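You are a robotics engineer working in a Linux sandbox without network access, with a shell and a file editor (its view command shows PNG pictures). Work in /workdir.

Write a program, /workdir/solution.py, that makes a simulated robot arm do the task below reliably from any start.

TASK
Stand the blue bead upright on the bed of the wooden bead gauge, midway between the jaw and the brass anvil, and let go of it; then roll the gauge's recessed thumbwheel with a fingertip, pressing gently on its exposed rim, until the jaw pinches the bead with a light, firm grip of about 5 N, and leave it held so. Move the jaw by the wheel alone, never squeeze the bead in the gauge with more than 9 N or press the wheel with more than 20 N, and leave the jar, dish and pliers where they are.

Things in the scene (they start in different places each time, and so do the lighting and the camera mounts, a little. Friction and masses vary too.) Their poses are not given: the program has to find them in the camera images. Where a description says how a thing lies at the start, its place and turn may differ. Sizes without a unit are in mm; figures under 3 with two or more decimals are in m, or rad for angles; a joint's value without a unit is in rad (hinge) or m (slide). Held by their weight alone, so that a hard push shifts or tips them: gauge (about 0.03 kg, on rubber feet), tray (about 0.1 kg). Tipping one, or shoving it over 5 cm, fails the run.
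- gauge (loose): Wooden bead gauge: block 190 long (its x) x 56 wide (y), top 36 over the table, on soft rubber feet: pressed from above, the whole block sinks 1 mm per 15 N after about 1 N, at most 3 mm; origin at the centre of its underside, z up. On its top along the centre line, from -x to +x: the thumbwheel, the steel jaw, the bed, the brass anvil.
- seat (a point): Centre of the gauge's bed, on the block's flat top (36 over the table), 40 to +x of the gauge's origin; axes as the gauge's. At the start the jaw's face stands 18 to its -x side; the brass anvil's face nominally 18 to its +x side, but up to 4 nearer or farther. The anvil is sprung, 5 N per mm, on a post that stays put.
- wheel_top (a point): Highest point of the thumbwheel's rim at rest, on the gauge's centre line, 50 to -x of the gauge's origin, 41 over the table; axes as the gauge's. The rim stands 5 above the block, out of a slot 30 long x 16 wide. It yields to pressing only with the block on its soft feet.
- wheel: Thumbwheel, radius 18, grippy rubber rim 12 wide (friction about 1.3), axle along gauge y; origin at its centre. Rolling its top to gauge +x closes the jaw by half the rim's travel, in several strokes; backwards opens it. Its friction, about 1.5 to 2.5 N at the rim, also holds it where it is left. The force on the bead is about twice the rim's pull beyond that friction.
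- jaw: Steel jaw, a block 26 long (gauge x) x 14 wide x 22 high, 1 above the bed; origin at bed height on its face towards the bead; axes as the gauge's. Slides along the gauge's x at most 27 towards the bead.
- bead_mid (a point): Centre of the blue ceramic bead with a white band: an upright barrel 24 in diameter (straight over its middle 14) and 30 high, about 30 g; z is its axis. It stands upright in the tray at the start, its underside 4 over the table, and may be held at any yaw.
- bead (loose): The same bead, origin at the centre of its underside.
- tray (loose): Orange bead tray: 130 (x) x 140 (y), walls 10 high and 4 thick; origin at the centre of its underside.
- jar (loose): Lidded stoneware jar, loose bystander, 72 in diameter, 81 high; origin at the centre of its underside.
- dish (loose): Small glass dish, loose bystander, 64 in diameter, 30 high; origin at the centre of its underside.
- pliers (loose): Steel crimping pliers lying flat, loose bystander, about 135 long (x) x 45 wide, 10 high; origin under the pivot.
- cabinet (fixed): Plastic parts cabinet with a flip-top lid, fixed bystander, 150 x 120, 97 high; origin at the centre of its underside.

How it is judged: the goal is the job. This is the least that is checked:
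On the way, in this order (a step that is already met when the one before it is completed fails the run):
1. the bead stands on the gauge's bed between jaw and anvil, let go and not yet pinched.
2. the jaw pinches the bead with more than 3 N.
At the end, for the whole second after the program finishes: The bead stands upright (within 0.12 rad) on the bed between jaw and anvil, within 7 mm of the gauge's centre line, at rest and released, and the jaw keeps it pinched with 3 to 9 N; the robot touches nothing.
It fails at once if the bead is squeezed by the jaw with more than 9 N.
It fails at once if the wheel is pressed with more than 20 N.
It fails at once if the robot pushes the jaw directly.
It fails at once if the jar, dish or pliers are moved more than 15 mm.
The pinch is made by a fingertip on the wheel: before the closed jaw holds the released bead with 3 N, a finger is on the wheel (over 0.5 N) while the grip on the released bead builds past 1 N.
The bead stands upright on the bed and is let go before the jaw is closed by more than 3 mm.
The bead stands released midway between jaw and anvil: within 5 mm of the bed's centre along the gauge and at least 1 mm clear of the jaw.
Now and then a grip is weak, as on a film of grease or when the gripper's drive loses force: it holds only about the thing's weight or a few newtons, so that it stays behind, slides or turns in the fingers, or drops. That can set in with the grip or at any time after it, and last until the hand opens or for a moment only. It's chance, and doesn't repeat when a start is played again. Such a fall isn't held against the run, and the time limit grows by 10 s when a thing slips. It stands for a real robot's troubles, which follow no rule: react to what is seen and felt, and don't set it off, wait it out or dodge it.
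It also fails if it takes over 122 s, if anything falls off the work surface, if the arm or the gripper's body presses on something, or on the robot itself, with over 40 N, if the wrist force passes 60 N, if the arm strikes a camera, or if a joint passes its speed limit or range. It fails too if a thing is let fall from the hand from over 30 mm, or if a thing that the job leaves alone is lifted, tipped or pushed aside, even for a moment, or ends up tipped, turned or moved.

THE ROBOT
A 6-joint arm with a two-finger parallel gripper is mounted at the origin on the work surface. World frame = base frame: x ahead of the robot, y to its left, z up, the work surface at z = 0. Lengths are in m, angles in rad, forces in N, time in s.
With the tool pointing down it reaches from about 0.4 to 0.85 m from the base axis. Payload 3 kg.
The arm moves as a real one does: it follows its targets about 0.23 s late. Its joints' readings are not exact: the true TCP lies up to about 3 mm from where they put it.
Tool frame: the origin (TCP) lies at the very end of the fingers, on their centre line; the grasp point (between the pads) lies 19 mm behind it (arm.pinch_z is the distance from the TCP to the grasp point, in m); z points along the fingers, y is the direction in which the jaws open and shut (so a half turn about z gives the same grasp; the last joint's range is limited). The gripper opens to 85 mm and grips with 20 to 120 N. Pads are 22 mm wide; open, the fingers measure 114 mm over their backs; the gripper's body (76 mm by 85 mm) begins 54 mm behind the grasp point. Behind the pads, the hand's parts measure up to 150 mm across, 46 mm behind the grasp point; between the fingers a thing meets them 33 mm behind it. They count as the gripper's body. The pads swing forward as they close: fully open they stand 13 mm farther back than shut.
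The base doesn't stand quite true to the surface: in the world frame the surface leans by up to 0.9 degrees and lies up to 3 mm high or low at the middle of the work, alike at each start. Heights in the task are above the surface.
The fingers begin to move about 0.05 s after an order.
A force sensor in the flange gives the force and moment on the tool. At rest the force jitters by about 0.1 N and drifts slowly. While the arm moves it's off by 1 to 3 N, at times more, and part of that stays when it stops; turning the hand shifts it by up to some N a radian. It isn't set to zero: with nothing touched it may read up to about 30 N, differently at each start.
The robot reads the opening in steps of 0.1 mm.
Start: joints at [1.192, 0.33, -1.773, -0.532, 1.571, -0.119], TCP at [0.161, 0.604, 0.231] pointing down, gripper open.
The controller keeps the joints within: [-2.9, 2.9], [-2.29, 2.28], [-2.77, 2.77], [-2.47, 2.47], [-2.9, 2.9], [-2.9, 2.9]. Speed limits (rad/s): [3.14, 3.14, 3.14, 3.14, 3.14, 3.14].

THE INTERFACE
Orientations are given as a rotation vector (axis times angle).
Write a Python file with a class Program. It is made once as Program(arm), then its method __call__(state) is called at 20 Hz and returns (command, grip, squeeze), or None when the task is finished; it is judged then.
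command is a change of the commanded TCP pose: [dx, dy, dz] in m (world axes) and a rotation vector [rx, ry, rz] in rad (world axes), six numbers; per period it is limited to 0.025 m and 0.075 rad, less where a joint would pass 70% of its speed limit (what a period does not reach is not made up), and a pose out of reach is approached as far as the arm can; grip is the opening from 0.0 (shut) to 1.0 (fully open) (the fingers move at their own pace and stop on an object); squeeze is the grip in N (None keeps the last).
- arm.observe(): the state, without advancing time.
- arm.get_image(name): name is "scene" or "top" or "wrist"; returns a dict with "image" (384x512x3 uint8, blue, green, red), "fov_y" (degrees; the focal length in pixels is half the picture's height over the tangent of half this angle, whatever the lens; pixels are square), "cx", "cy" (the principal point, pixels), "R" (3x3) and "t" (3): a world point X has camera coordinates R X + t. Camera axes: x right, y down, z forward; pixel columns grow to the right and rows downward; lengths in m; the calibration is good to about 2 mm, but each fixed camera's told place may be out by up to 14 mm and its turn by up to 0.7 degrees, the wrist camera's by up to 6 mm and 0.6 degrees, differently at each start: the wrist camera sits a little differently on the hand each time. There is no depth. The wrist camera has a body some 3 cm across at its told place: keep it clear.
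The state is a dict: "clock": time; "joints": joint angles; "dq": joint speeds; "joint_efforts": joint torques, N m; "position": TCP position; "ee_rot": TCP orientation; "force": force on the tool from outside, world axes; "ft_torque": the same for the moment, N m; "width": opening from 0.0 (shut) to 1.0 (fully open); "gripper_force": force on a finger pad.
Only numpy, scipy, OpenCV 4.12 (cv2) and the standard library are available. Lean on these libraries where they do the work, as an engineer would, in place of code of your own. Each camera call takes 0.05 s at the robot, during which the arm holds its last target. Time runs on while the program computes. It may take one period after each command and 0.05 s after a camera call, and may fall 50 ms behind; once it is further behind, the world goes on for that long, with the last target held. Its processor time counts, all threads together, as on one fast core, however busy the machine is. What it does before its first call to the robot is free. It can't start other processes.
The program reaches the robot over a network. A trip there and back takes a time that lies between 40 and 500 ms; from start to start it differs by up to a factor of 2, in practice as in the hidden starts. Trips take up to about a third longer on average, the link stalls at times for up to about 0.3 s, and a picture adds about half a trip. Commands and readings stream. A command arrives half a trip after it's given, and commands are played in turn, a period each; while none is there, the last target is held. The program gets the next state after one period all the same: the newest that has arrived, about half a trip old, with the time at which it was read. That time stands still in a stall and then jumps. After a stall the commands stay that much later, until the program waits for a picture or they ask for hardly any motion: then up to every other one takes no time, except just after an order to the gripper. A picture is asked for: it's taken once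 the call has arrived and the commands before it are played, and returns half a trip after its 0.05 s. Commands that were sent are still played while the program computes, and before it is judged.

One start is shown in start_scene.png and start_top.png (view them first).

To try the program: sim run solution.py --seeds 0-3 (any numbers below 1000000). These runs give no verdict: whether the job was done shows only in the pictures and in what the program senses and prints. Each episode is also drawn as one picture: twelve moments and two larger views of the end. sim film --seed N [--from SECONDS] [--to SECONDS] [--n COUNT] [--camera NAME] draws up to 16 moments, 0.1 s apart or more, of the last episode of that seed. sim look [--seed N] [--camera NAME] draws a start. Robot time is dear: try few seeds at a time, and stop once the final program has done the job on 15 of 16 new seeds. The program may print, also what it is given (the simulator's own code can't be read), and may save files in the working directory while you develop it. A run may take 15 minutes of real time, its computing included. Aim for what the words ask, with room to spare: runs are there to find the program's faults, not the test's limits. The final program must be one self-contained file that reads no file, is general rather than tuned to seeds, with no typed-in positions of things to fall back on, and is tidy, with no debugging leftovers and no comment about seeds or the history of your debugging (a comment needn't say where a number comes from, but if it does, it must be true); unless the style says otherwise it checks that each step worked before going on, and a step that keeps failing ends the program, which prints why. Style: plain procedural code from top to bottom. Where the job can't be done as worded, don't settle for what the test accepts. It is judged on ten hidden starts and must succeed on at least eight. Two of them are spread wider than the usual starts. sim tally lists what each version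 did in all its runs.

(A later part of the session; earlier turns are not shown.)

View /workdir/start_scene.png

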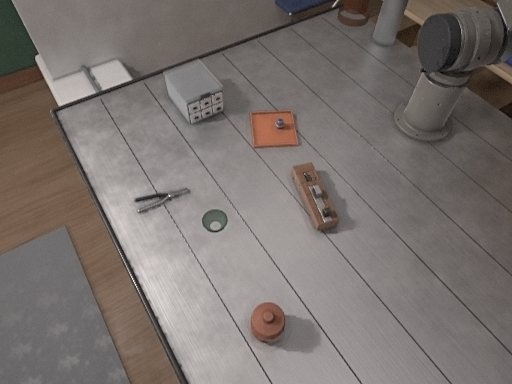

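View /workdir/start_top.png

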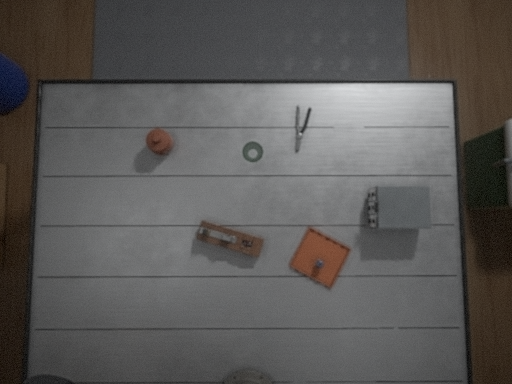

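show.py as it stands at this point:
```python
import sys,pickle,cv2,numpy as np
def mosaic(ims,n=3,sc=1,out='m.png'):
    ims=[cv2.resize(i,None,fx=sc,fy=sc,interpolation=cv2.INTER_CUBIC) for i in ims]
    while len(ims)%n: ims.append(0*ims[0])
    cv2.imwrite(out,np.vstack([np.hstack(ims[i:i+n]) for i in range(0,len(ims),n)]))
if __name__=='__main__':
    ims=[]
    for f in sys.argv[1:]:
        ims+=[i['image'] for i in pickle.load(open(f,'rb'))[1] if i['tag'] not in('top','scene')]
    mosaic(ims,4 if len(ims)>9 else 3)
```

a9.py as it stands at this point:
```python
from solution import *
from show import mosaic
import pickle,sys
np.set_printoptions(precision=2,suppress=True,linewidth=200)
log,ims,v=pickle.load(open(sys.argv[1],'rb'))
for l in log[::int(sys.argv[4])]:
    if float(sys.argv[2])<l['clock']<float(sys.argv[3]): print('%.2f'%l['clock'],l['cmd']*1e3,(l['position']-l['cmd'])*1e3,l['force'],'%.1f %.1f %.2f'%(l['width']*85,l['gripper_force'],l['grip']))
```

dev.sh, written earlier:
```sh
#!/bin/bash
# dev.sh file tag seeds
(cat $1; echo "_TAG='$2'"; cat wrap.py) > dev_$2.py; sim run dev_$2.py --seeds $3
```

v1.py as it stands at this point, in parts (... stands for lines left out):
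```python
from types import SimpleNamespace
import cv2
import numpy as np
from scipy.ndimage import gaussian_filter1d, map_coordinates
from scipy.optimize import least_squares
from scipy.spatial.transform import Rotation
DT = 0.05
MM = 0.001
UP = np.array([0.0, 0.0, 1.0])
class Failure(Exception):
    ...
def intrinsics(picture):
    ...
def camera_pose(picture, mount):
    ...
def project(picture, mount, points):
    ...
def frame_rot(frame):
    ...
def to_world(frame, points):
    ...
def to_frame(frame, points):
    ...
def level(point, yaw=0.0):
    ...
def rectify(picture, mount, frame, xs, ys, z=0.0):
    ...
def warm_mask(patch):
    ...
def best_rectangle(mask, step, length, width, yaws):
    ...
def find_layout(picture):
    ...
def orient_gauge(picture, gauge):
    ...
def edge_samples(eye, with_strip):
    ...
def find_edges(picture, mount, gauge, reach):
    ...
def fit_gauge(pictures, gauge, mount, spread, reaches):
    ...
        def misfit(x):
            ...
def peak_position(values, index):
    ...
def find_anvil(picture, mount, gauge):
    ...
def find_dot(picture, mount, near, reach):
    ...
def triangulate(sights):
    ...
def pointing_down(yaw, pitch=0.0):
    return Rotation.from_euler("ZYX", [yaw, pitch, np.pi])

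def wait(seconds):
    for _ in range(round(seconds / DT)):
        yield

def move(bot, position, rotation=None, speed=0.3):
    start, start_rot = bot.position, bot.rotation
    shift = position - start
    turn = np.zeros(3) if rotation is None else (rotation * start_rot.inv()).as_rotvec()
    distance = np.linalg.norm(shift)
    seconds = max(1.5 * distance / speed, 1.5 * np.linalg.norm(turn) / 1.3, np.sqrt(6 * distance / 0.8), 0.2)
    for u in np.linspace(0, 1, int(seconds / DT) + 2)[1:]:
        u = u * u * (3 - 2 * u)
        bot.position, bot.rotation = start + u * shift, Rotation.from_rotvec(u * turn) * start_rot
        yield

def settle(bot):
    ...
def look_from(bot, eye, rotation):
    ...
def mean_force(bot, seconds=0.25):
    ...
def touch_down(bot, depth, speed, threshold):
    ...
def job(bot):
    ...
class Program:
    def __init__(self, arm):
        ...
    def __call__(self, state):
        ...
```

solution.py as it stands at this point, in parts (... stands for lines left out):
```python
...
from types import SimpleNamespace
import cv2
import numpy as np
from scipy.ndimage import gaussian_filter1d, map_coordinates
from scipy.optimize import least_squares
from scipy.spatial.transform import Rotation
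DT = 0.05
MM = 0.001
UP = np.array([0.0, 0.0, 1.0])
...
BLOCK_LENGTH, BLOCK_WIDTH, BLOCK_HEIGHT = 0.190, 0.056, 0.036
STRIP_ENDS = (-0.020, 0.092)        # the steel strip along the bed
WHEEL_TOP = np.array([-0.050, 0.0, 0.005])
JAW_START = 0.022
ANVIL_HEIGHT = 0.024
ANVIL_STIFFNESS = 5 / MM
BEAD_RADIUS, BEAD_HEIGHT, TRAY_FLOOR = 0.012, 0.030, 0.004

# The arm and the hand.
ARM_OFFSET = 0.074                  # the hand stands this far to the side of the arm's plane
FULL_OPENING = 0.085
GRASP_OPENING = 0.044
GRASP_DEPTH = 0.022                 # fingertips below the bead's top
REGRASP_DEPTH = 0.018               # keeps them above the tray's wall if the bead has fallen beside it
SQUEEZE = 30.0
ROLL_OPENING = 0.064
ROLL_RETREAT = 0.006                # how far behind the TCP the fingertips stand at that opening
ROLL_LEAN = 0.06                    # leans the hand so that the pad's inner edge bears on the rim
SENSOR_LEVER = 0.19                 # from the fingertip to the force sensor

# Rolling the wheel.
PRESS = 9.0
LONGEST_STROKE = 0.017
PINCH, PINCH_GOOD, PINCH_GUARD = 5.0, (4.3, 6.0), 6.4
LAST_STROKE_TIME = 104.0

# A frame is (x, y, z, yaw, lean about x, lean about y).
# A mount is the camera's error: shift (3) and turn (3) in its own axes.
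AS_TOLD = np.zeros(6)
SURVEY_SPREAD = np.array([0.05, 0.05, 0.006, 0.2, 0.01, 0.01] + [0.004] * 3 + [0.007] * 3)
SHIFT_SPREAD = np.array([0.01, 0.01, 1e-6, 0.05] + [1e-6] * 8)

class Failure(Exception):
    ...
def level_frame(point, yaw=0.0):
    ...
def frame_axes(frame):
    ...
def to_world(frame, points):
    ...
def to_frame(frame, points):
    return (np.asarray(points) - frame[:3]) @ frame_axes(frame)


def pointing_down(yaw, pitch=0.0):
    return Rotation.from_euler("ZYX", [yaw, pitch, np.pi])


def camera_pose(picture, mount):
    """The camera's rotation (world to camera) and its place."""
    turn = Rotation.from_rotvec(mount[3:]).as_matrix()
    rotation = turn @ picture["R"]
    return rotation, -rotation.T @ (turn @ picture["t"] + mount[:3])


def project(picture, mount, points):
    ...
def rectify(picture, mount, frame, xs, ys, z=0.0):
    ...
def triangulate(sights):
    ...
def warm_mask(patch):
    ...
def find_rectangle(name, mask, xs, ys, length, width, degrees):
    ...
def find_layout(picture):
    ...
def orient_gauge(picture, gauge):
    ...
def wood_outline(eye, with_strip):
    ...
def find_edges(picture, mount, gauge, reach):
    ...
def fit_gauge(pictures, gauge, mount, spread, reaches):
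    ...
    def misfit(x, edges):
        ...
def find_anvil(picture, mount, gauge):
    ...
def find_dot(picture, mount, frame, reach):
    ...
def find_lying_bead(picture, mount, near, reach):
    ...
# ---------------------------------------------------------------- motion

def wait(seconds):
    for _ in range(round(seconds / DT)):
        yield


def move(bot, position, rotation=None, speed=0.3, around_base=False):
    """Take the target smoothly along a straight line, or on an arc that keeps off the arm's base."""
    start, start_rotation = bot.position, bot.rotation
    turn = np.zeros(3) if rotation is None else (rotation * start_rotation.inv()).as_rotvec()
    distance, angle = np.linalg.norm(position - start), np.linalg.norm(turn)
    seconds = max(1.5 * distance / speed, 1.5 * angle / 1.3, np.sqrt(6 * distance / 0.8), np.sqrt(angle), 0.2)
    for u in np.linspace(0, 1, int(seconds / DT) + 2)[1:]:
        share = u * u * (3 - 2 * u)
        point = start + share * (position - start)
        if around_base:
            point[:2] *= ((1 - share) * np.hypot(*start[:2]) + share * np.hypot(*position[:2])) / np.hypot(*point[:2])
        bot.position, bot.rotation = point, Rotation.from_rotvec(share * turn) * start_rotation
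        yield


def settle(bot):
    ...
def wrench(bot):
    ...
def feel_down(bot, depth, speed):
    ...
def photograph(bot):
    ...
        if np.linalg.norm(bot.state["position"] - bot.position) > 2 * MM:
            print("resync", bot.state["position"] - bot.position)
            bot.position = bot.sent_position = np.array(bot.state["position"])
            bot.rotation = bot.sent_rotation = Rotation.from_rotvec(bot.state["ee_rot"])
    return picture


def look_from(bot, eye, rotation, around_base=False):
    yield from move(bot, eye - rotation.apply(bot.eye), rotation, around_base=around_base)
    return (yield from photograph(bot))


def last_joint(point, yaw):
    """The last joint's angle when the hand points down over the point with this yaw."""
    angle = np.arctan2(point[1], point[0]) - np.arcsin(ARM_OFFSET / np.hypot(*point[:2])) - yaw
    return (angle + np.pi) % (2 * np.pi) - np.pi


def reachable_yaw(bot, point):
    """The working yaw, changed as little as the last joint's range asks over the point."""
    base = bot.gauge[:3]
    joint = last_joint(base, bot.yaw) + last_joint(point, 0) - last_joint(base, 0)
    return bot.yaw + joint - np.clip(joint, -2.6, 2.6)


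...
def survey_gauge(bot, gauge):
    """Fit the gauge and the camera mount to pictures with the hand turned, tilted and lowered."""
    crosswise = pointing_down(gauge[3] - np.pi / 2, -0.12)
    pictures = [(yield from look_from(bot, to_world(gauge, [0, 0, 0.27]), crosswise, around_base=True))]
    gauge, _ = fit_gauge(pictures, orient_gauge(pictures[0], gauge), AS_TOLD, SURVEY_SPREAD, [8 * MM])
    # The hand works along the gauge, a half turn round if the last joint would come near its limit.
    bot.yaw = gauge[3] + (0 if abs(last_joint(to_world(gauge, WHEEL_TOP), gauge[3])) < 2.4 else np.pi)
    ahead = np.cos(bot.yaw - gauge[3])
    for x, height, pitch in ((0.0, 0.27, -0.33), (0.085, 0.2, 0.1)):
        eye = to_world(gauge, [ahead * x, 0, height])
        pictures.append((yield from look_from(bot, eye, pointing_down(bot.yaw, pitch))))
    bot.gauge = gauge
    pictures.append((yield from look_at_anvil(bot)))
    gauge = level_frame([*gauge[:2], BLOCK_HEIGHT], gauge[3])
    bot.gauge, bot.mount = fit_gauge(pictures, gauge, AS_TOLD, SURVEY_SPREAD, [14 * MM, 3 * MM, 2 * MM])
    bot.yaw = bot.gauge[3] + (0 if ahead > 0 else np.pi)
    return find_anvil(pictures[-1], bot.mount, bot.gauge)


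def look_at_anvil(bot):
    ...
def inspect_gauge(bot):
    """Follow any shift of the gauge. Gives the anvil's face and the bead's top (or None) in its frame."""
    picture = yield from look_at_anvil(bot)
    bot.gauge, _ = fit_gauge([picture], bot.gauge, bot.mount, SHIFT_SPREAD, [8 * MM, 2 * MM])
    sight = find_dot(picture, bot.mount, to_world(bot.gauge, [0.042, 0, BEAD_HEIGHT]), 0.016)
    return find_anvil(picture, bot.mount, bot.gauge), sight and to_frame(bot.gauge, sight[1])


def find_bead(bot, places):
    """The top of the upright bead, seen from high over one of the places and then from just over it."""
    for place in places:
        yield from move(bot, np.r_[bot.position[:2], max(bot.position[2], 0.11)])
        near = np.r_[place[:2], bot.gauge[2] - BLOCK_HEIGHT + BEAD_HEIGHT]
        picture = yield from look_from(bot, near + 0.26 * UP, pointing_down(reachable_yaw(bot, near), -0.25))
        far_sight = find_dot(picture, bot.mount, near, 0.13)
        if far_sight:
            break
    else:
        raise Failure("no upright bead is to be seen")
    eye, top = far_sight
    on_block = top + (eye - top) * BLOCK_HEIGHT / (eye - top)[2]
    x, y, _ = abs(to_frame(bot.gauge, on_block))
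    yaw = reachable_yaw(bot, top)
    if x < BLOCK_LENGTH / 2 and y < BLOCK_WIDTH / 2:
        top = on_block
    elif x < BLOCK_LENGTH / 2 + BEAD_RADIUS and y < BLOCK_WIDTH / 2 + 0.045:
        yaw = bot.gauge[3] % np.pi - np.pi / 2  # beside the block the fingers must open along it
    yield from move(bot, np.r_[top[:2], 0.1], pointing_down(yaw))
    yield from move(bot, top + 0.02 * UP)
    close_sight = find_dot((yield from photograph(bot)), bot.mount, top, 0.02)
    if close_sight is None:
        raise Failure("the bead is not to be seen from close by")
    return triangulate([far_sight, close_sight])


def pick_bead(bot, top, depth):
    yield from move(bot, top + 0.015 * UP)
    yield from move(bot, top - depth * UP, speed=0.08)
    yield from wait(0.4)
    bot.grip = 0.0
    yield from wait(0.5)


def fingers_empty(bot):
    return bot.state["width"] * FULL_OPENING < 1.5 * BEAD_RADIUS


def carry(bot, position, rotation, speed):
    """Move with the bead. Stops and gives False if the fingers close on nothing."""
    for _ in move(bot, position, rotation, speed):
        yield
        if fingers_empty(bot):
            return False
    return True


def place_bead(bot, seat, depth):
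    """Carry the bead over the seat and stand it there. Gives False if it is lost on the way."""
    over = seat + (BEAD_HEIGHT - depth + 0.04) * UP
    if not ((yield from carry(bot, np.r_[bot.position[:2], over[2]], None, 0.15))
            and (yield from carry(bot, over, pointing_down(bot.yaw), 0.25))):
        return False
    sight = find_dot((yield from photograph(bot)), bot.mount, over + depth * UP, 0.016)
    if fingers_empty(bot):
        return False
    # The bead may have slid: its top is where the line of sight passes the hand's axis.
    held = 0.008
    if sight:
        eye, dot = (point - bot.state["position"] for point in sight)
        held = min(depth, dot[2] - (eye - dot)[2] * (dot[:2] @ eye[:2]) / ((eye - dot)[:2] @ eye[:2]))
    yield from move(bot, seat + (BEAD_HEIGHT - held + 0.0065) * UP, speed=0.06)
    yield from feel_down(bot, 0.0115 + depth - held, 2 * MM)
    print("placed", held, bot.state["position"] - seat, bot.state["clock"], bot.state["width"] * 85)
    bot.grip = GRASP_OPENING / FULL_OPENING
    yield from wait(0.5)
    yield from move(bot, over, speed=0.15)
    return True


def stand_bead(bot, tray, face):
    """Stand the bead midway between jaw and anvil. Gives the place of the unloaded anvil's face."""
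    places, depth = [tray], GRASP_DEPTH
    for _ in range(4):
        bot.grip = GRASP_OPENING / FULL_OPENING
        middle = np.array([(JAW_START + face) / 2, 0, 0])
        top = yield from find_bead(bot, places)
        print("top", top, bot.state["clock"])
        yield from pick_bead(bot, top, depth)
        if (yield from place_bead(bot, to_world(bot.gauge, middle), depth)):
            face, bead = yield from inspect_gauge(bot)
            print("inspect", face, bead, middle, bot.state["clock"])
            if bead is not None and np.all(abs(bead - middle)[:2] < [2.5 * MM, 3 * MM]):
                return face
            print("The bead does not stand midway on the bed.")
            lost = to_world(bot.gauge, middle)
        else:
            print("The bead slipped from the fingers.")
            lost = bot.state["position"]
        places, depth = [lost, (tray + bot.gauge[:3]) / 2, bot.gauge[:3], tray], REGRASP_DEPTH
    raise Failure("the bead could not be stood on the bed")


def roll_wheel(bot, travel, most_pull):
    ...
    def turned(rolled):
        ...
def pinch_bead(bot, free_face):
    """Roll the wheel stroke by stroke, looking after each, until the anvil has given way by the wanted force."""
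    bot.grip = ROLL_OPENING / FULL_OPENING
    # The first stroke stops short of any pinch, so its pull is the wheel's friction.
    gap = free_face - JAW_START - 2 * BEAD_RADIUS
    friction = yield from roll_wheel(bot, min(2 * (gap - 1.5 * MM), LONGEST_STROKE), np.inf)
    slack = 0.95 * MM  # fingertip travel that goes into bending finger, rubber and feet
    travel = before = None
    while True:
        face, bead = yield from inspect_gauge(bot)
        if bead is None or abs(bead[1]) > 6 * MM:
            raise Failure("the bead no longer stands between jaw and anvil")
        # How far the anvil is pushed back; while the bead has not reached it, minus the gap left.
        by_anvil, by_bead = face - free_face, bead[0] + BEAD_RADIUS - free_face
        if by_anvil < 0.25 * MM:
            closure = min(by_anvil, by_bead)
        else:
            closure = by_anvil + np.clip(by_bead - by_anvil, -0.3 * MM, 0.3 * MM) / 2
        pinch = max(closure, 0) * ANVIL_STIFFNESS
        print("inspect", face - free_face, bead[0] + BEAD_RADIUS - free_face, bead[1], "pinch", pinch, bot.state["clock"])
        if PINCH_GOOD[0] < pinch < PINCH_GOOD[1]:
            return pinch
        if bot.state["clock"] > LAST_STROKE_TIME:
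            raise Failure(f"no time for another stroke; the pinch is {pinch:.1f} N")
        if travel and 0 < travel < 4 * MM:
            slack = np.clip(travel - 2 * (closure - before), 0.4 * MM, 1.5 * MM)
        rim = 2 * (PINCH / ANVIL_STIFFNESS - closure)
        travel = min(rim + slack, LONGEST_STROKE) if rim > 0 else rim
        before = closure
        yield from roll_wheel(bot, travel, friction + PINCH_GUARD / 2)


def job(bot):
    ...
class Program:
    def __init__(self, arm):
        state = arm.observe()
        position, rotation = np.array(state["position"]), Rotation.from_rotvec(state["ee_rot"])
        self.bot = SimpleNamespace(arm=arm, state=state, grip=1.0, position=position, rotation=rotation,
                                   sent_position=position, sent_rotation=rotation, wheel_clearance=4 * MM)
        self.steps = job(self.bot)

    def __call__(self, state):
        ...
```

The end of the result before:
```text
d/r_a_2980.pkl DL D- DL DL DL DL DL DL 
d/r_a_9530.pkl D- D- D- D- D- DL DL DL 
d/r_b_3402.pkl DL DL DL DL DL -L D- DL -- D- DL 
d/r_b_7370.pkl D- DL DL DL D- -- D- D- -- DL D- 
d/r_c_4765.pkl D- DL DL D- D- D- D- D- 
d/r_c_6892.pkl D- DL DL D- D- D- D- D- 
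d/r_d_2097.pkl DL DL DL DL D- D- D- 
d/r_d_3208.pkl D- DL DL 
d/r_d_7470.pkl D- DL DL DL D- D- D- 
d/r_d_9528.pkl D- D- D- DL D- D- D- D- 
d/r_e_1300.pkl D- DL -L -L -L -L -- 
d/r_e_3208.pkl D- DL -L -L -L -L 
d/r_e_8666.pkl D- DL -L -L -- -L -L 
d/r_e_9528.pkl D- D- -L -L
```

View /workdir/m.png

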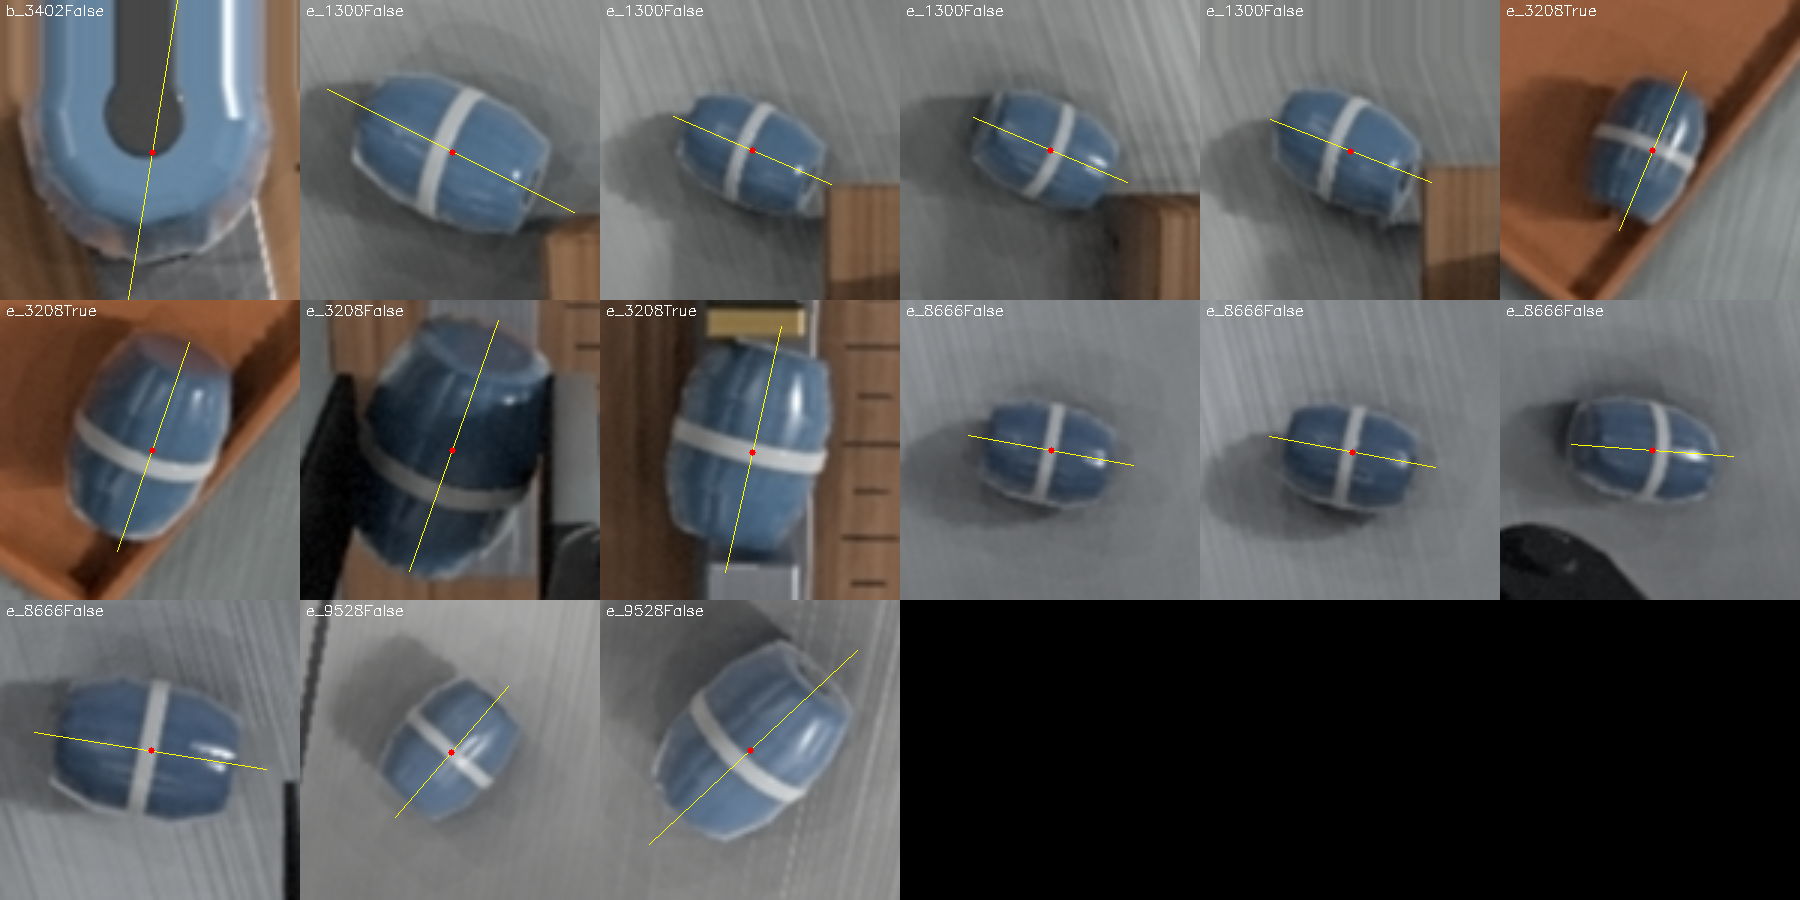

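```bash
cd /workdir; python3 - <<'E'
s=open('solution.py').read()
def sub(a,b,new):
    global s
    i=s.index(a); j=s.index(b,i); s=s[:i]+new+s[j:]
def rep(a,b):
    global s
    assert a in s,a; s=s.replace(a,b)
rep("LAST_STROKE_TIME = 104.0\n","\nTIME_LIMIT, SLIP_ALLOWANCE, STROKE_TIME = 122.0, 10.0, 14.0\n")
rep('bot.state["clock"] > LAST_STROKE_TIME','bot.state["clock"] > bot.time_limit - STROKE_TIME')
rep("wheel_clearance=4 * MM)","wheel_clearance=4 * MM,\n                                   time_limit=TIME_LIMIT)")
rep("# The arm and the hand.\n","# The arm and the hand.\nINNER_RADIUS = 0.45                 # paths keep this far from the base, clear of the elbow's limit\n")
sub("def move(","    start, start_rotation",'''def move(bot, position, rotation=None, speed=0.3):
    """Take the target smoothly along a straight line, bent outwards where that would pass close to the base."""
''')
sub("        if around_base:","        bot.position, bot.rotation = point","        point[:2] *= max(1, least_radius / np.hypot(*point[:2]))\n")
rep("    for u in np.linspace(0, 1, int(seconds","    least_radius = min(INNER_RADIUS, np.hypot(*start[:2]), np.hypot(*position[:2]))\n    for u in np.linspace(0, 1, int(seconds")
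rep(", around_base=False",""); rep(", around_base=around_base",""); rep(", around_base=True","")
rep("def camera_pose(",'''def heading(yaw):
    return np.array([np.cos(yaw), np.sin(yaw), 0.0])


def off_block(gauge, points):
    """How far the points lie outside the block's outline; negative over the block."""
    return np.max(abs(to_frame(gauge, points)[..., :2]) - [BLOCK_LENGTH / 2, BLOCK_WIDTH / 2], axis=-1)


def camera_pose(''')
rep("def reachable_yaw(",'''def easy_yaw(bot, point, yaw):
    """The yaw or a half turn from it, whichever is within the last joint's range and nearer the working yaw."""
    centre = np.sign(last_joint(bot.gauge, bot.yaw))
    return yaw if np.cos(last_joint(point, yaw) - centre) > 0 else yaw + np.pi


def reachable_yaw(''')
rep('''    base = bot.gauge[:3]
    joint = last_joint(base, bot.yaw) + last_joint(point, 0) - last_joint(base, 0)
''','''    joint = last_joint(bot.gauge, bot.yaw) + last_joint(point, 0) - last_joint(bot.gauge, 0)
''')
rep("find_dot(picture, bot.mount, to_world(bot.gauge, [0.042, 0, BEAD_HEIGHT]), 0.016)","find_dot(picture, bot.mount, level_frame(to_world(bot.gauge, [0.042, 0, BEAD_HEIGHT])), 0.016)")
rep("bot.mount, over + depth * UP, 0.016)","bot.mount, level_frame(over + depth * UP), 0.016)")
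rep("    held = 0.008\n","    held = depth - 0.006\n")
rep('''            print("The bead slipped from the fingers.")
''','''            print("The bead slipped from the fingers.")
            bot.time_limit = TIME_LIMIT + SLIP_ALLOWANCE
''')
rep("top = yield from find_bead(bot, places)","top = yield from find_bead(bot, places, tray)")
sub("def find_bead(","def place_bead",'''def table_height(bot):
    return bot.gauge[2] - BLOCK_HEIGHT


def look_down_on(bot, point):
    yield from move(bot, np.r_[bot.position[:2], max(bot.position[2], 0.11)])
    eye = np.r_[point[:2], table_height(bot) + 0.29]
    return (yield from look_from(bot, eye, pointing_down(reachable_yaw(bot, point), -0.25)))


def raised_onto_block(bot, sight):
    """The sighted point, taken up its line of sight by the block's height if that puts it over the block."""
    eye, point = sight
    raised = point + (eye - point) * BLOCK_HEIGHT / (eye - point)[2]
    return raised if off_block(bot.gauge, raised) < 0 else point


def hover_over_bead(bot, top):
    """Bring the open hand just over the upright bead. Gives the line of sight to its top from there."""
    yaw = reachable_yaw(bot, top)
    sideways = heading(yaw + np.pi / 2) * GRASP_OPENING
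    if off_block(bot.gauge, top) > 0 and min(off_block(bot.gauge, [top + sideways, top - sideways])) < 0:
        yaw = easy_yaw(bot, top, yaw + np.pi / 2)
    yield from move(bot, np.r_[top[:2], min(bot.position[2], 0.1)], pointing_down(yaw))
    yield from move(bot, top + 0.02 * UP)
    sight = find_dot((yield from photograph(bot)), bot.mount, level_frame(top), 0.02)
    if sight is None:
        raise Failure("the bead does not stand upright under the hand")
    return sight


def find_bead(bot, places, tray):
    """Look for the bead at the places in turn, and stand it up if it lies. Gives its top."""
    for place in places:
        picture = yield from look_down_on(bot, place)
        ground = np.r_[place[:2], table_height(bot)]
        sight = find_dot(picture, bot.mount, level_frame(ground + BEAD_HEIGHT * UP), 0.13)
        if sight:
            return triangulate([sight, (yield from hover_over_bead(bot, raised_onto_block(bot, sight)))])
        lying = find_lying_bead(picture, bot.mount, ground + BEAD_RADIUS * UP, 0.16)
        if lying:
            print("The bead lies on its side.")
            middle, yaw = yield from fetch_lying_bead(bot, raised_onto_block(bot, lying[0]), tray)
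            top = yield from stand_up_bead(bot, middle, yaw)
            return (yield from hover_over_bead(bot, top))[1]
    raise Failure("the bead is not to be seen")


def set_fingers(bot, opening):
    bot.grip = opening / FULL_OPENING
    yield from wait(0.5)


def fingers_empty(bot):
    return bot.state["width"] * FULL_OPENING < 1.5 * BEAD_RADIUS


def grasp_at(bot, position):
    yield from move(bot, position, speed=0.08)
    yield from wait(0.4)
    yield from set_fingers(bot, 0)


def carry(bot, position, rotation=None, speed=0.25):
    """Move with the bead. Stops and gives False if the fingers close on nothing."""
    for _ in move(bot, position, rotation, speed):
        yield
        if fingers_empty(bot):
            return False
    return True


def free_spot(bot, near, tray):
    """A spot on the table at the inner edge of the reach, and the yaw of a clear lane through it."""
    for bearing in sorted(np.arange(-1.2, 1.2, 0.05), key=lambda b: abs(b - np.arctan2(near[1], near[0]))):
        spot = INNER_RADIUS * heading(bearing) + table_height(bot) * UP
        lane = spot + np.outer(np.linspace(-0.17, 0.17, 9), heading(bearing + np.pi / 2))
        if off_block(bot.gauge, lane).min() > 0.08 and np.linalg.norm(spot - tray) > 0.15:
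            return spot, easy_yaw(bot, spot, bearing + np.pi / 2)
    raise Failure("there is no room to stand the bead up")


def fetch_lying_bead(bot, middle, tray):
    """Lay the lying bead along a clear lane. Gives its middle there and the lane's yaw."""
    lying = find_lying_bead((yield from look_down_on(bot, middle)), bot.mount, middle, 0.08)
    if lying is None:
        raise Failure("the lying bead is not to be seen")
    (_, middle), axis, in_tray = lying

    def room(yaw):
        corners = [middle + a * heading(yaw) + b * heading(yaw + np.pi / 2)
                   for a in (-0.011, 0.011) for b in (-0.03, -0.015, 0.015, 0.03)]
        return off_block(bot.gauge, corners).min()

    # The fingers take the bead by its sides, or by its ends if the block, or its jaw and anvil, are in the way.
    if off_block(bot.gauge, middle) < 0:
        by_ends = abs(np.sin(axis - bot.gauge[3])) > np.sqrt(0.5)
    else:
        by_ends = room(axis) < min(2 * MM, room(axis + np.pi / 2))
        middle = middle + in_tray * TRAY_FLOOR * UP
    quarter = by_ends * np.pi / 2
    bot.grip = (2 * BEAD_RADIUS + 0.012 + by_ends * 0.006) / FULL_OPENING
    yield from move(bot, np.r_[middle[:2], 0.09], pointing_down(easy_yaw(bot, middle, axis + quarter)))
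    yield from move(bot, middle + 0.025 * UP)
    yield from grasp_at(bot, middle - LYING_DEPTH * UP)

    spot, lane = free_spot(bot, middle, tray)
    if not ((yield from carry(bot, np.r_[middle[:2], 0.085]))
            and (yield from carry(bot, spot + 0.085 * UP, pointing_down(easy_yaw(bot, spot, lane + quarter)), 0.3))
            and (yield from carry(bot, spot + (BEAD_RADIUS - LYING_DEPTH + 2 * MM) * UP, speed=0.12))):
        raise Failure("the lying bead could not be carried")
    yield from wait(0.4)
    yield from set_fingers(bot, GRASP_OPENING)
    return spot + BEAD_RADIUS * UP, lane


def stand_up_bead(bot, middle, lane):
    """Grip the lying bead with the hand leaning 45 degrees over its top end, and lean the other way. Gives its top."""
    def leaning(lean, height):
        rotation = pointing_down(lane, lean * np.pi / 4)
        return middle + rotation.apply(LYING_DEPTH * UP) + height * UP, rotation

    yield from move(bot, bot.position + 0.03 * UP)
    yield from move(bot, *leaning(1, 0.025))
    yield from move(bot, *leaning(1, 0.005), speed=0.08)
    end = np.r_[middle + heading(lane) * BEAD_HEIGHT / 2, 0, -np.pi / 2, np.pi / 2 - lane]
    lean = 1 if find_dot((yield from photograph(bot)), bot.mount, end, 0.015) else -1
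    print("lean", lean, bot.state["clock"])
    yield from move(bot, *leaning(lean, 0.005))
    if (yield from feel_down(bot, 0.012, 2.5 * MM)) is None:
        raise Failure("the fingers do not meet the table")
    print("table", bot.state["position"] - leaning(lean, 0)[0], bot.state["clock"])
    # The pads' corners are on the table: that tells the height of the bead's middle.
    middle = np.r_[middle[:2], bot.state["position"][2] - PAD_WIDTH / 2 * np.sqrt(0.5) + BEAD_RADIUS]
    yield from grasp_at(bot, leaning(lean, 0)[0])
    standing = BEAD_HEIGHT / 2 - BEAD_RADIUS
    if not ((yield from carry(bot, *leaning(lean, 0.015))) and (yield from carry(bot, *leaning(-lean, 0.015)))
            and (yield from carry(bot, *leaning(-lean, standing + 0.5 * MM), speed=0.03))):
        raise Failure("the bead slipped while it was stood up")
    yield from wait(0.5)
    yield from set_fingers(bot, GRASP_OPENING)
    yield from move(bot, *leaning(-lean, 0.05))
    return middle + (BEAD_HEIGHT - BEAD_RADIUS) * UP


''')
rep("        yield from pick_bead(bot, top, depth)\n","        yield from move(bot, top + 0.015 * UP)\n        yield from grasp_at(bot, top - depth * UP)\n")
rep("over[2]], None, 0.15))","over[2]], speed=0.15))"); rep("pointing_down(bot.yaw), 0.25))","pointing_down(bot.yaw)))")
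rep("    bot.grip = GRASP_OPENING / FULL_OPENING\n    yield from wait(0.5)\n    yield from move(bot, over","    yield from set_fingers(bot, GRASP_OPENING)\n    yield from move(bot, over")
rep("SQUEEZE = 30.0\n","LYING_DEPTH = 0.004                 # fingertips beyond the middle of a lying bead\nSQUEEZE = 30.0\n")
rep("FULL_OPENING = 0.085","FULL_OPENING, PAD_WIDTH = 0.085, 0.022")
open('solution.py','w').write(s)
d=open('drop.py').read().replace("def carry(bot, position, rotation, speed):","def carry(bot, position, rotation=None, speed=0.25):")
open('drop.py','w').write(d)
E
cat > ik.py <<'E'
from solution import *
np.set_printoptions(precision=2,suppress=True)
def fk(q):
    a=q[1];b=a-q[2];c=b+q[3]
    u=lambda t:np.array([np.sin(t),0,np.cos(t)])
    w1=np.array([0,0,.276])+.362*u(a)+.315*u(b); w2=w1+.232*u(c)+[0,.074,0]
    return w1,w2
# wrist positions for the leaning poses in the lane
for lean in(1,-1):
    for yaw in(np.pi/2,-np.pi/2):
        d=pointing_down(yaw,lean*np.pi/4).apply(UP); w2=np.array([.45,0,.01])-.227*d
        q0=np.arctan2(w2[1],w2[0])-np.arcsin(.074/np.hypot(*w2[:2])); n=heading(q0+np.pi/2); c=np.cross(d,n); c/=np.linalg.norm(c); c*=np.sign(c@heading(q0))
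        w1=w2-.074*n-.232*c; print(lean,yaw,w2,w1,np.linalg.norm(w1-[0,0,.276]))
E
python3 ik.py; cat solution.py drop.py > t.py; ./dev.sh t.py f 9-10
```

```text
1 1.5707963267948966 [0.45 0.16 0.17] [0.24 0.05 0.21] 0.2519365305931611
1 -1.5707963267948966 [ 0.45 -0.16  0.17] [ 0.23 -0.13  0.27] 0.2627283883436946
-1 1.5707963267948966 [ 0.45 -0.16  0.17] [ 0.23 -0.13  0.27] 0.26272838834369444
-1 -1.5707963267948966 [0.45 0.16 0.17] [0.24 0.05 0.21] 0.2519365305931611
seed 9: ran (44.64 s, 0.5 s of it while the program computed)
  peaks (forces smoothed over 0.04 s; joint_speed as a share of its limit): {'wrist_N': 8.43, 'joint_speed': 0.45}
  printed:
    [ 0.6418  0.1171  0.0355  1.7679  0.0012 -0.0001] [ 0.0043  0.0004  0.0002  0.0012 -0.0061  0.0019] 0.06147999999999949 11.8083
    top [ 0.5549 -0.142   0.0351] 17.6
    DROP 0.5647909892775715
    The bead slipped from the fingers.
    The bead lies on its side.
    lean 1 37.4083
    Stopped: the fingers do not meet the table.
    d/r_f_9528.pkl
seed 10: ran (46.23 s, 0.5 s of it while the program computed)
  peaks (forces smoothed over 0.04 s; joint_speed as a share of its limit): {'wrist_N': 27.08, 'joint_speed': 0.44}
  printed:
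    [ 0.6183 -0.2425  0.035   1.3304 -0.0074  0.0055] [-0.0006  0.003   0.0052 -0.0009 -0.0147  0.0003] 0.056299999999999704 12.85
    top [0.4808 0.0464 0.033 ] 18.5417
    DROP 0.2687646729345943
    The bead slipped from the fingers.
    The bead lies on its side.
    lean 1 39.0917
    Stopped: the fingers do not meet the table.
    d/r_f_8666.pkl
seed 9 drawn, picture: /workdir/pics/film_19_9.png
seed 10 drawn, picture: /workdir/pics/film_19_10.png
2 run
```

```bash
cd /workdir; python3 -c "
from show import *
o=[]
for f in ('9528','8666'):
    ims=pickle.load(open('d/r_f_%s.pkl'%f,'rb'))[1][-3:]; o+=[i['image'] for i in ims]
mosaic(o,3)"; python3 a9.py d/r_f_9528.pkl 30 46 7; python3 a9.py d/r_f_8666.pkl 31 47 7
```

View /workdir/m.png

View /workdir/pics/film_19_10.png

```text
30.22 [546.55 121.58   7.54] [-0.27  0.25  2.94] [-4.45 -3.85 -5.33] 36.0 0.0 0.00
30.55 [546.55 121.58  10.87] [ 0.09  0.26 -2.53] [-6.27 -4.14  1.2 ] 22.2 33.4 0.00
30.91 [546.55 121.58  53.5 ] [  0.22   0.27 -45.06] [-5.08 -4.18 -4.35] 22.2 31.7 0.00
31.26 [546.55 121.58  85.  ] [  0.88   0.33 -70.77] [-5.13 -4.06 -7.33] 22.2 31.5 0.00
31.62 [527.72 115.84  84.92] [ 22.79   6.34 -26.08] [-4.72 -3.06 -7.37] 22.2 31.5 0.00
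31.95 [487.71 103.64  84.75] [59.97 18.28 -0.8 ] [-4.24 -3.95 -6.37] 22.2 31.5 0.00
32.29 [451.24  92.51  84.59] [73.02 27.18 -0.69] [-3.96 -3.6  -6.31] 22.2 31.5 0.00
32.67 [441.03  89.4   82.23] [41.98 17.67  1.59] [-3.4  -2.4  -7.21] 22.2 31.5 0.00
33.01 [441.03  89.4   50.  ] [ 9.51  7.49 33.74] [-2.85 -2.48 -6.34] 22.2 31.5 0.00
33.35 [441.03  89.4   14.56] [ 1.6   2.88 68.22] [-4.36 -1.54 -5.84] 22.2 31.5 0.00
33.71 [441.03  89.4    9.54] [ 1.2   1.33 41.72] [-3.84 -1.69 -5.85] 22.2 31.5 0.00
34.06 [441.03  89.4    9.54] [-2.51  1.13  7.91] [-4.69 -1.85 -5.55] 22.2 31.5 0.52
34.42 [441.03  89.4    9.54] [-0.77  0.27  0.84] [-4.24 -2.06 -5.66] 22.2 31.5 0.52
34.77 [441.03  89.4   33.06] [ -0.1    0.11 -22.95] [-3.99 -1.41 -5.91] 44.0 0.0 0.52
35.12 [441.09  89.08  38.88] [  0.46   0.43 -27.78] [-4.52 -2.17 -6.33] 44.0 0.0 0.52
35.45 [441.38  87.69  35.94] [ 3.94  1.96 -2.57] [-4.42 -1.59 -6.01] 44.0 0.0 0.52
35.83 [441.59  86.65  33.76] [-1.1  -0.76  5.19] [-3.83 -1.68 -4.9 ] 44.0 0.0 0.52
36.13 [441.59  86.63  16.84] [-1.66 -3.02 20.14] [-3.85 -1.53 -5.94] 44.0 0.0 0.52
36.45 [441.59  86.63  13.72] [-1.22 -3.44 22.12] [-5.12 -2.08 -6.03] 44.0 0.0 0.52
37.52 [441.59  86.63  13.72] [-0.02  0.24  0.55] [-4.35 -1.41 -5.08] 44.0 0.0 0.52
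37.88 [441.59  86.63  13.72] [0.01 0.25 0.56] [-4.11 -1.41 -5.22] 44.0 0.0 0.52
38.23 [441.59  86.63  13.34] [0.01 0.25 0.93] [-4.1  -1.45 -5.31] 44.0 0.0 0.52
38.53 [441.59  86.63  12.47] [0.01 0.25 1.81] [-4.1 -1.5 -5.2] 44.0 0.0 0.52
38.92 [441.59  86.63  11.59] [-0.11  0.2   2.21] [-3.67 -0.82 -5.58] 44.0 0.0 0.52
39.27 [441.59  86.63  10.72] [0.22 0.33 2.37] [-3.92 -1.52 -5.89] 44.0 0.0 0.52
39.62 [441.59  86.63   9.84] [0.05 0.27 2.28] [-4.21 -1.9  -5.29] 44.0 0.0 0.52
39.98 [441.59  86.63   8.97] [0.02 0.25 2.26] [-4.36 -1.83 -5.52] 44.0 0.0 0.52
40.32 [441.59  86.63   8.09] [0.01 0.25 2.3 ] [-4.71 -1.78 -5.36] 44.0 0.0 0.52
40.67 [441.59  86.63   7.22] [0.01 0.24 2.27] [-4.14 -1.65 -5.49] 44.0 0.0 0.52
41.01 [441.59  86.63   6.34] [0.01 0.24 2.31] [-4.33 -2.04 -5.84] 44.0 0.0 0.52
41.37 [441.59  86.63   5.47] [0.01 0.25 2.3 ] [-4.43 -2.39 -6.23] 44.0 0.0 0.52
41.72 [441.59  86.63   4.59] [0.01 0.25 2.29] [-4.59 -1.54 -6.05] 44.0 0.0 0.52
42.04 [441.59  86.63   3.72] [0.01 0.25 2.36] [-4.61 -1.58 -5.96] 44.0 0.0 0.52
42.42 [441.59  86.63   2.84] [0.01 0.25 2.28] [-4.64 -1.71 -5.56] 44.0 0.0 0.52
42.77 [441.59  86.63   1.97] [0.02 0.26 2.3 ] [-4.3  -1.63 -5.65] 44.0 0.0 0.52
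31.15 [551.47 -32.94   7.04] [-1.41  0.51  0.09] [ 5.13 14.24  8.22] 36.0 0.0 0.00
31.49 [551.47 -32.94  31.71] [ -0.12   0.26 -24.01] [ 4.76 14.5   7.18] 22.3 32.1 0.00
31.86 [551.47 -32.94  77.81] [  0.06   0.22 -69.95] [ 3.96 14.86  5.4 ] 22.3 32.1 0.00
32.21 [549.11 -34.14  84.98] [  6.38   0.66 -42.68] [ 4.4  13.99  6.95] 22.3 32.1 0.00
32.54 [535.54 -41.08  84.86] [18.01  7.97 -6.64] [ 4.03 13.82  7.64] 21.4 30.6 0.00
32.90 [513.97 -52.11  84.67] [34.33 20.03  0.79] [ 5.54 14.1   7.65] 21.4 30.6 0.00
33.26 [489.07 -64.84  84.46] [44.95 28.4  -0.47] [ 4.64 14.93  7.86] 21.4 30.6 0.00
33.60 [465.49 -76.89  84.25] [48.32 29.74 -0.43] [ 4.14 14.78  8.13] 21.4 30.6 0.00
33.94 [447.92 -85.88  84.1 ] [42.05 26.14 -0.48] [ 3.38 14.41  6.75] 21.4 30.6 0.00
34.31 [441.03 -89.4   84.04] [24.64 16.93 -0.62] [ 3.31 14.26  8.3 ] 21.4 30.6 0.00
34.65 [441.03 -89.4   61.  ] [ 7.83  8.18 22.3 ] [ 2.54 13.5   8.18] 21.4 30.6 0.00
35.01 [441.03 -89.4   21.89] [ 1.55  3.01 62.53] [ 2.51 13.18  8.53] 21.4 30.6 0.00
35.36 [441.03 -89.4    9.04] [ 1.2   0.32 52.49] [ 2.45 14.16  8.58] 21.4 30.6 0.00
35.71 [441.03 -89.4    9.04] [-0.94  1.04 15.31] [ 3.03 12.77  7.76] 21.4 30.6 0.52
36.06 [441.03 -89.4    9.04] [-0.6   0.43  2.23] [-0.75 14.81 26.52] 21.4 33.2 0.52
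36.41 [441.03 -89.4   24.04] [ -0.79   0.26 -14.4 ] [ 2.25 12.62  8.99] 44.0 0.0 0.52
36.74 [441.01 -89.49  38.86] [ -0.06   0.29 -29.18] [ 2.19 12.63  8.53] 44.0 0.0 0.52
37.10 [440.77 -90.68  36.36] [ 3.96  0.   -6.92] [ 3.14 12.82  7.88] 44.0 0.0 0.52
37.44 [440.51 -91.99  33.6 ] [0.12 0.18 4.78] [ 2.97 13.03  8.39] 44.0 0.0 0.52
37.80 [440.47 -92.17  23.21] [-2.56 -1.36 13.39] [ 1.32 12.38  8.27] 44.0 0.0 0.52
38.15 [440.47 -92.17  13.21] [-2.64 -2.19 21.69] [ 2.17 11.97  9.11] 44.0 0.0 0.52
38.51 [440.47 -92.17  13.21] [-1.5  -0.48  6.4 ] [ 1.83 13.49  8.45] 44.0 0.0 0.52
39.45 [440.47 -92.17  13.21] [0.   0.25 0.57] [ 2.08 12.37  8.73] 44.0 0.0 0.52
39.80 [440.47 -92.17  12.96] [0.   0.25 0.82] [ 2.15 12.76  8.68] 44.0 0.0 0.52
40.15 [440.47 -92.17  12.09] [0.01 0.25 1.7 ] [ 2.06 12.52  8.45] 44.0 0.0 0.52
40.51 [440.47 -92.17  11.21] [-0.2   0.26  2.02] [ 2.28 12.29  8.25] 44.0 0.0 0.52
40.85 [440.47 -92.17  10.34] [0.23 0.25 2.26] [ 1.75 12.54  8.51] 44.0 0.0 0.52
41.19 [440.47 -92.17   9.46] [0.06 0.26 2.24] [ 1.73 11.97  8.61] 44.0 0.0 0.52
41.56 [440.47 -92.17   8.59] [0.02 0.25 2.19] [ 2.32 12.46  8.75] 44.0 0.0 0.52
41.91 [440.47 -92.17   7.71] [0.02 0.25 2.19] [ 2.33 12.15  8.22] 44.0 0.0 0.52
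42.25 [440.47 -92.17   6.84] [0.01 0.26 2.21] [ 2.65 12.35  8.28] 44.0 0.0 0.52
42.61 [440.47 -92.17   5.96] [0.02 0.25 2.19] [ 2.8  12.49  8.61] 44.0 0.0 0.52
42.95 [440.47 -92.17   5.09] [0.02 0.25 2.21] [ 1.96 12.22  9.05] 44.0 0.0 0.52
43.29 [440.47 -92.17   4.21] [0.01 0.25 2.23] [ 2.59 12.09  8.89] 44.0 0.0 0.52
43.64 [440.47 -92.17   3.34] [0.01 0.25 2.23] [ 2.23 11.89  8.8 ] 44.0 0.0 0.52
44.01 [440.47 -92.17   2.46] [0.01 0.26 2.18] [ 2.88 12.04  8.63] 44.0 0.0 0.52
44.32 [440.47 -92.17   1.59] [0.02 0.26 2.29] [ 2.62 12.47  8.66] 44.0 0.0 0.52
```

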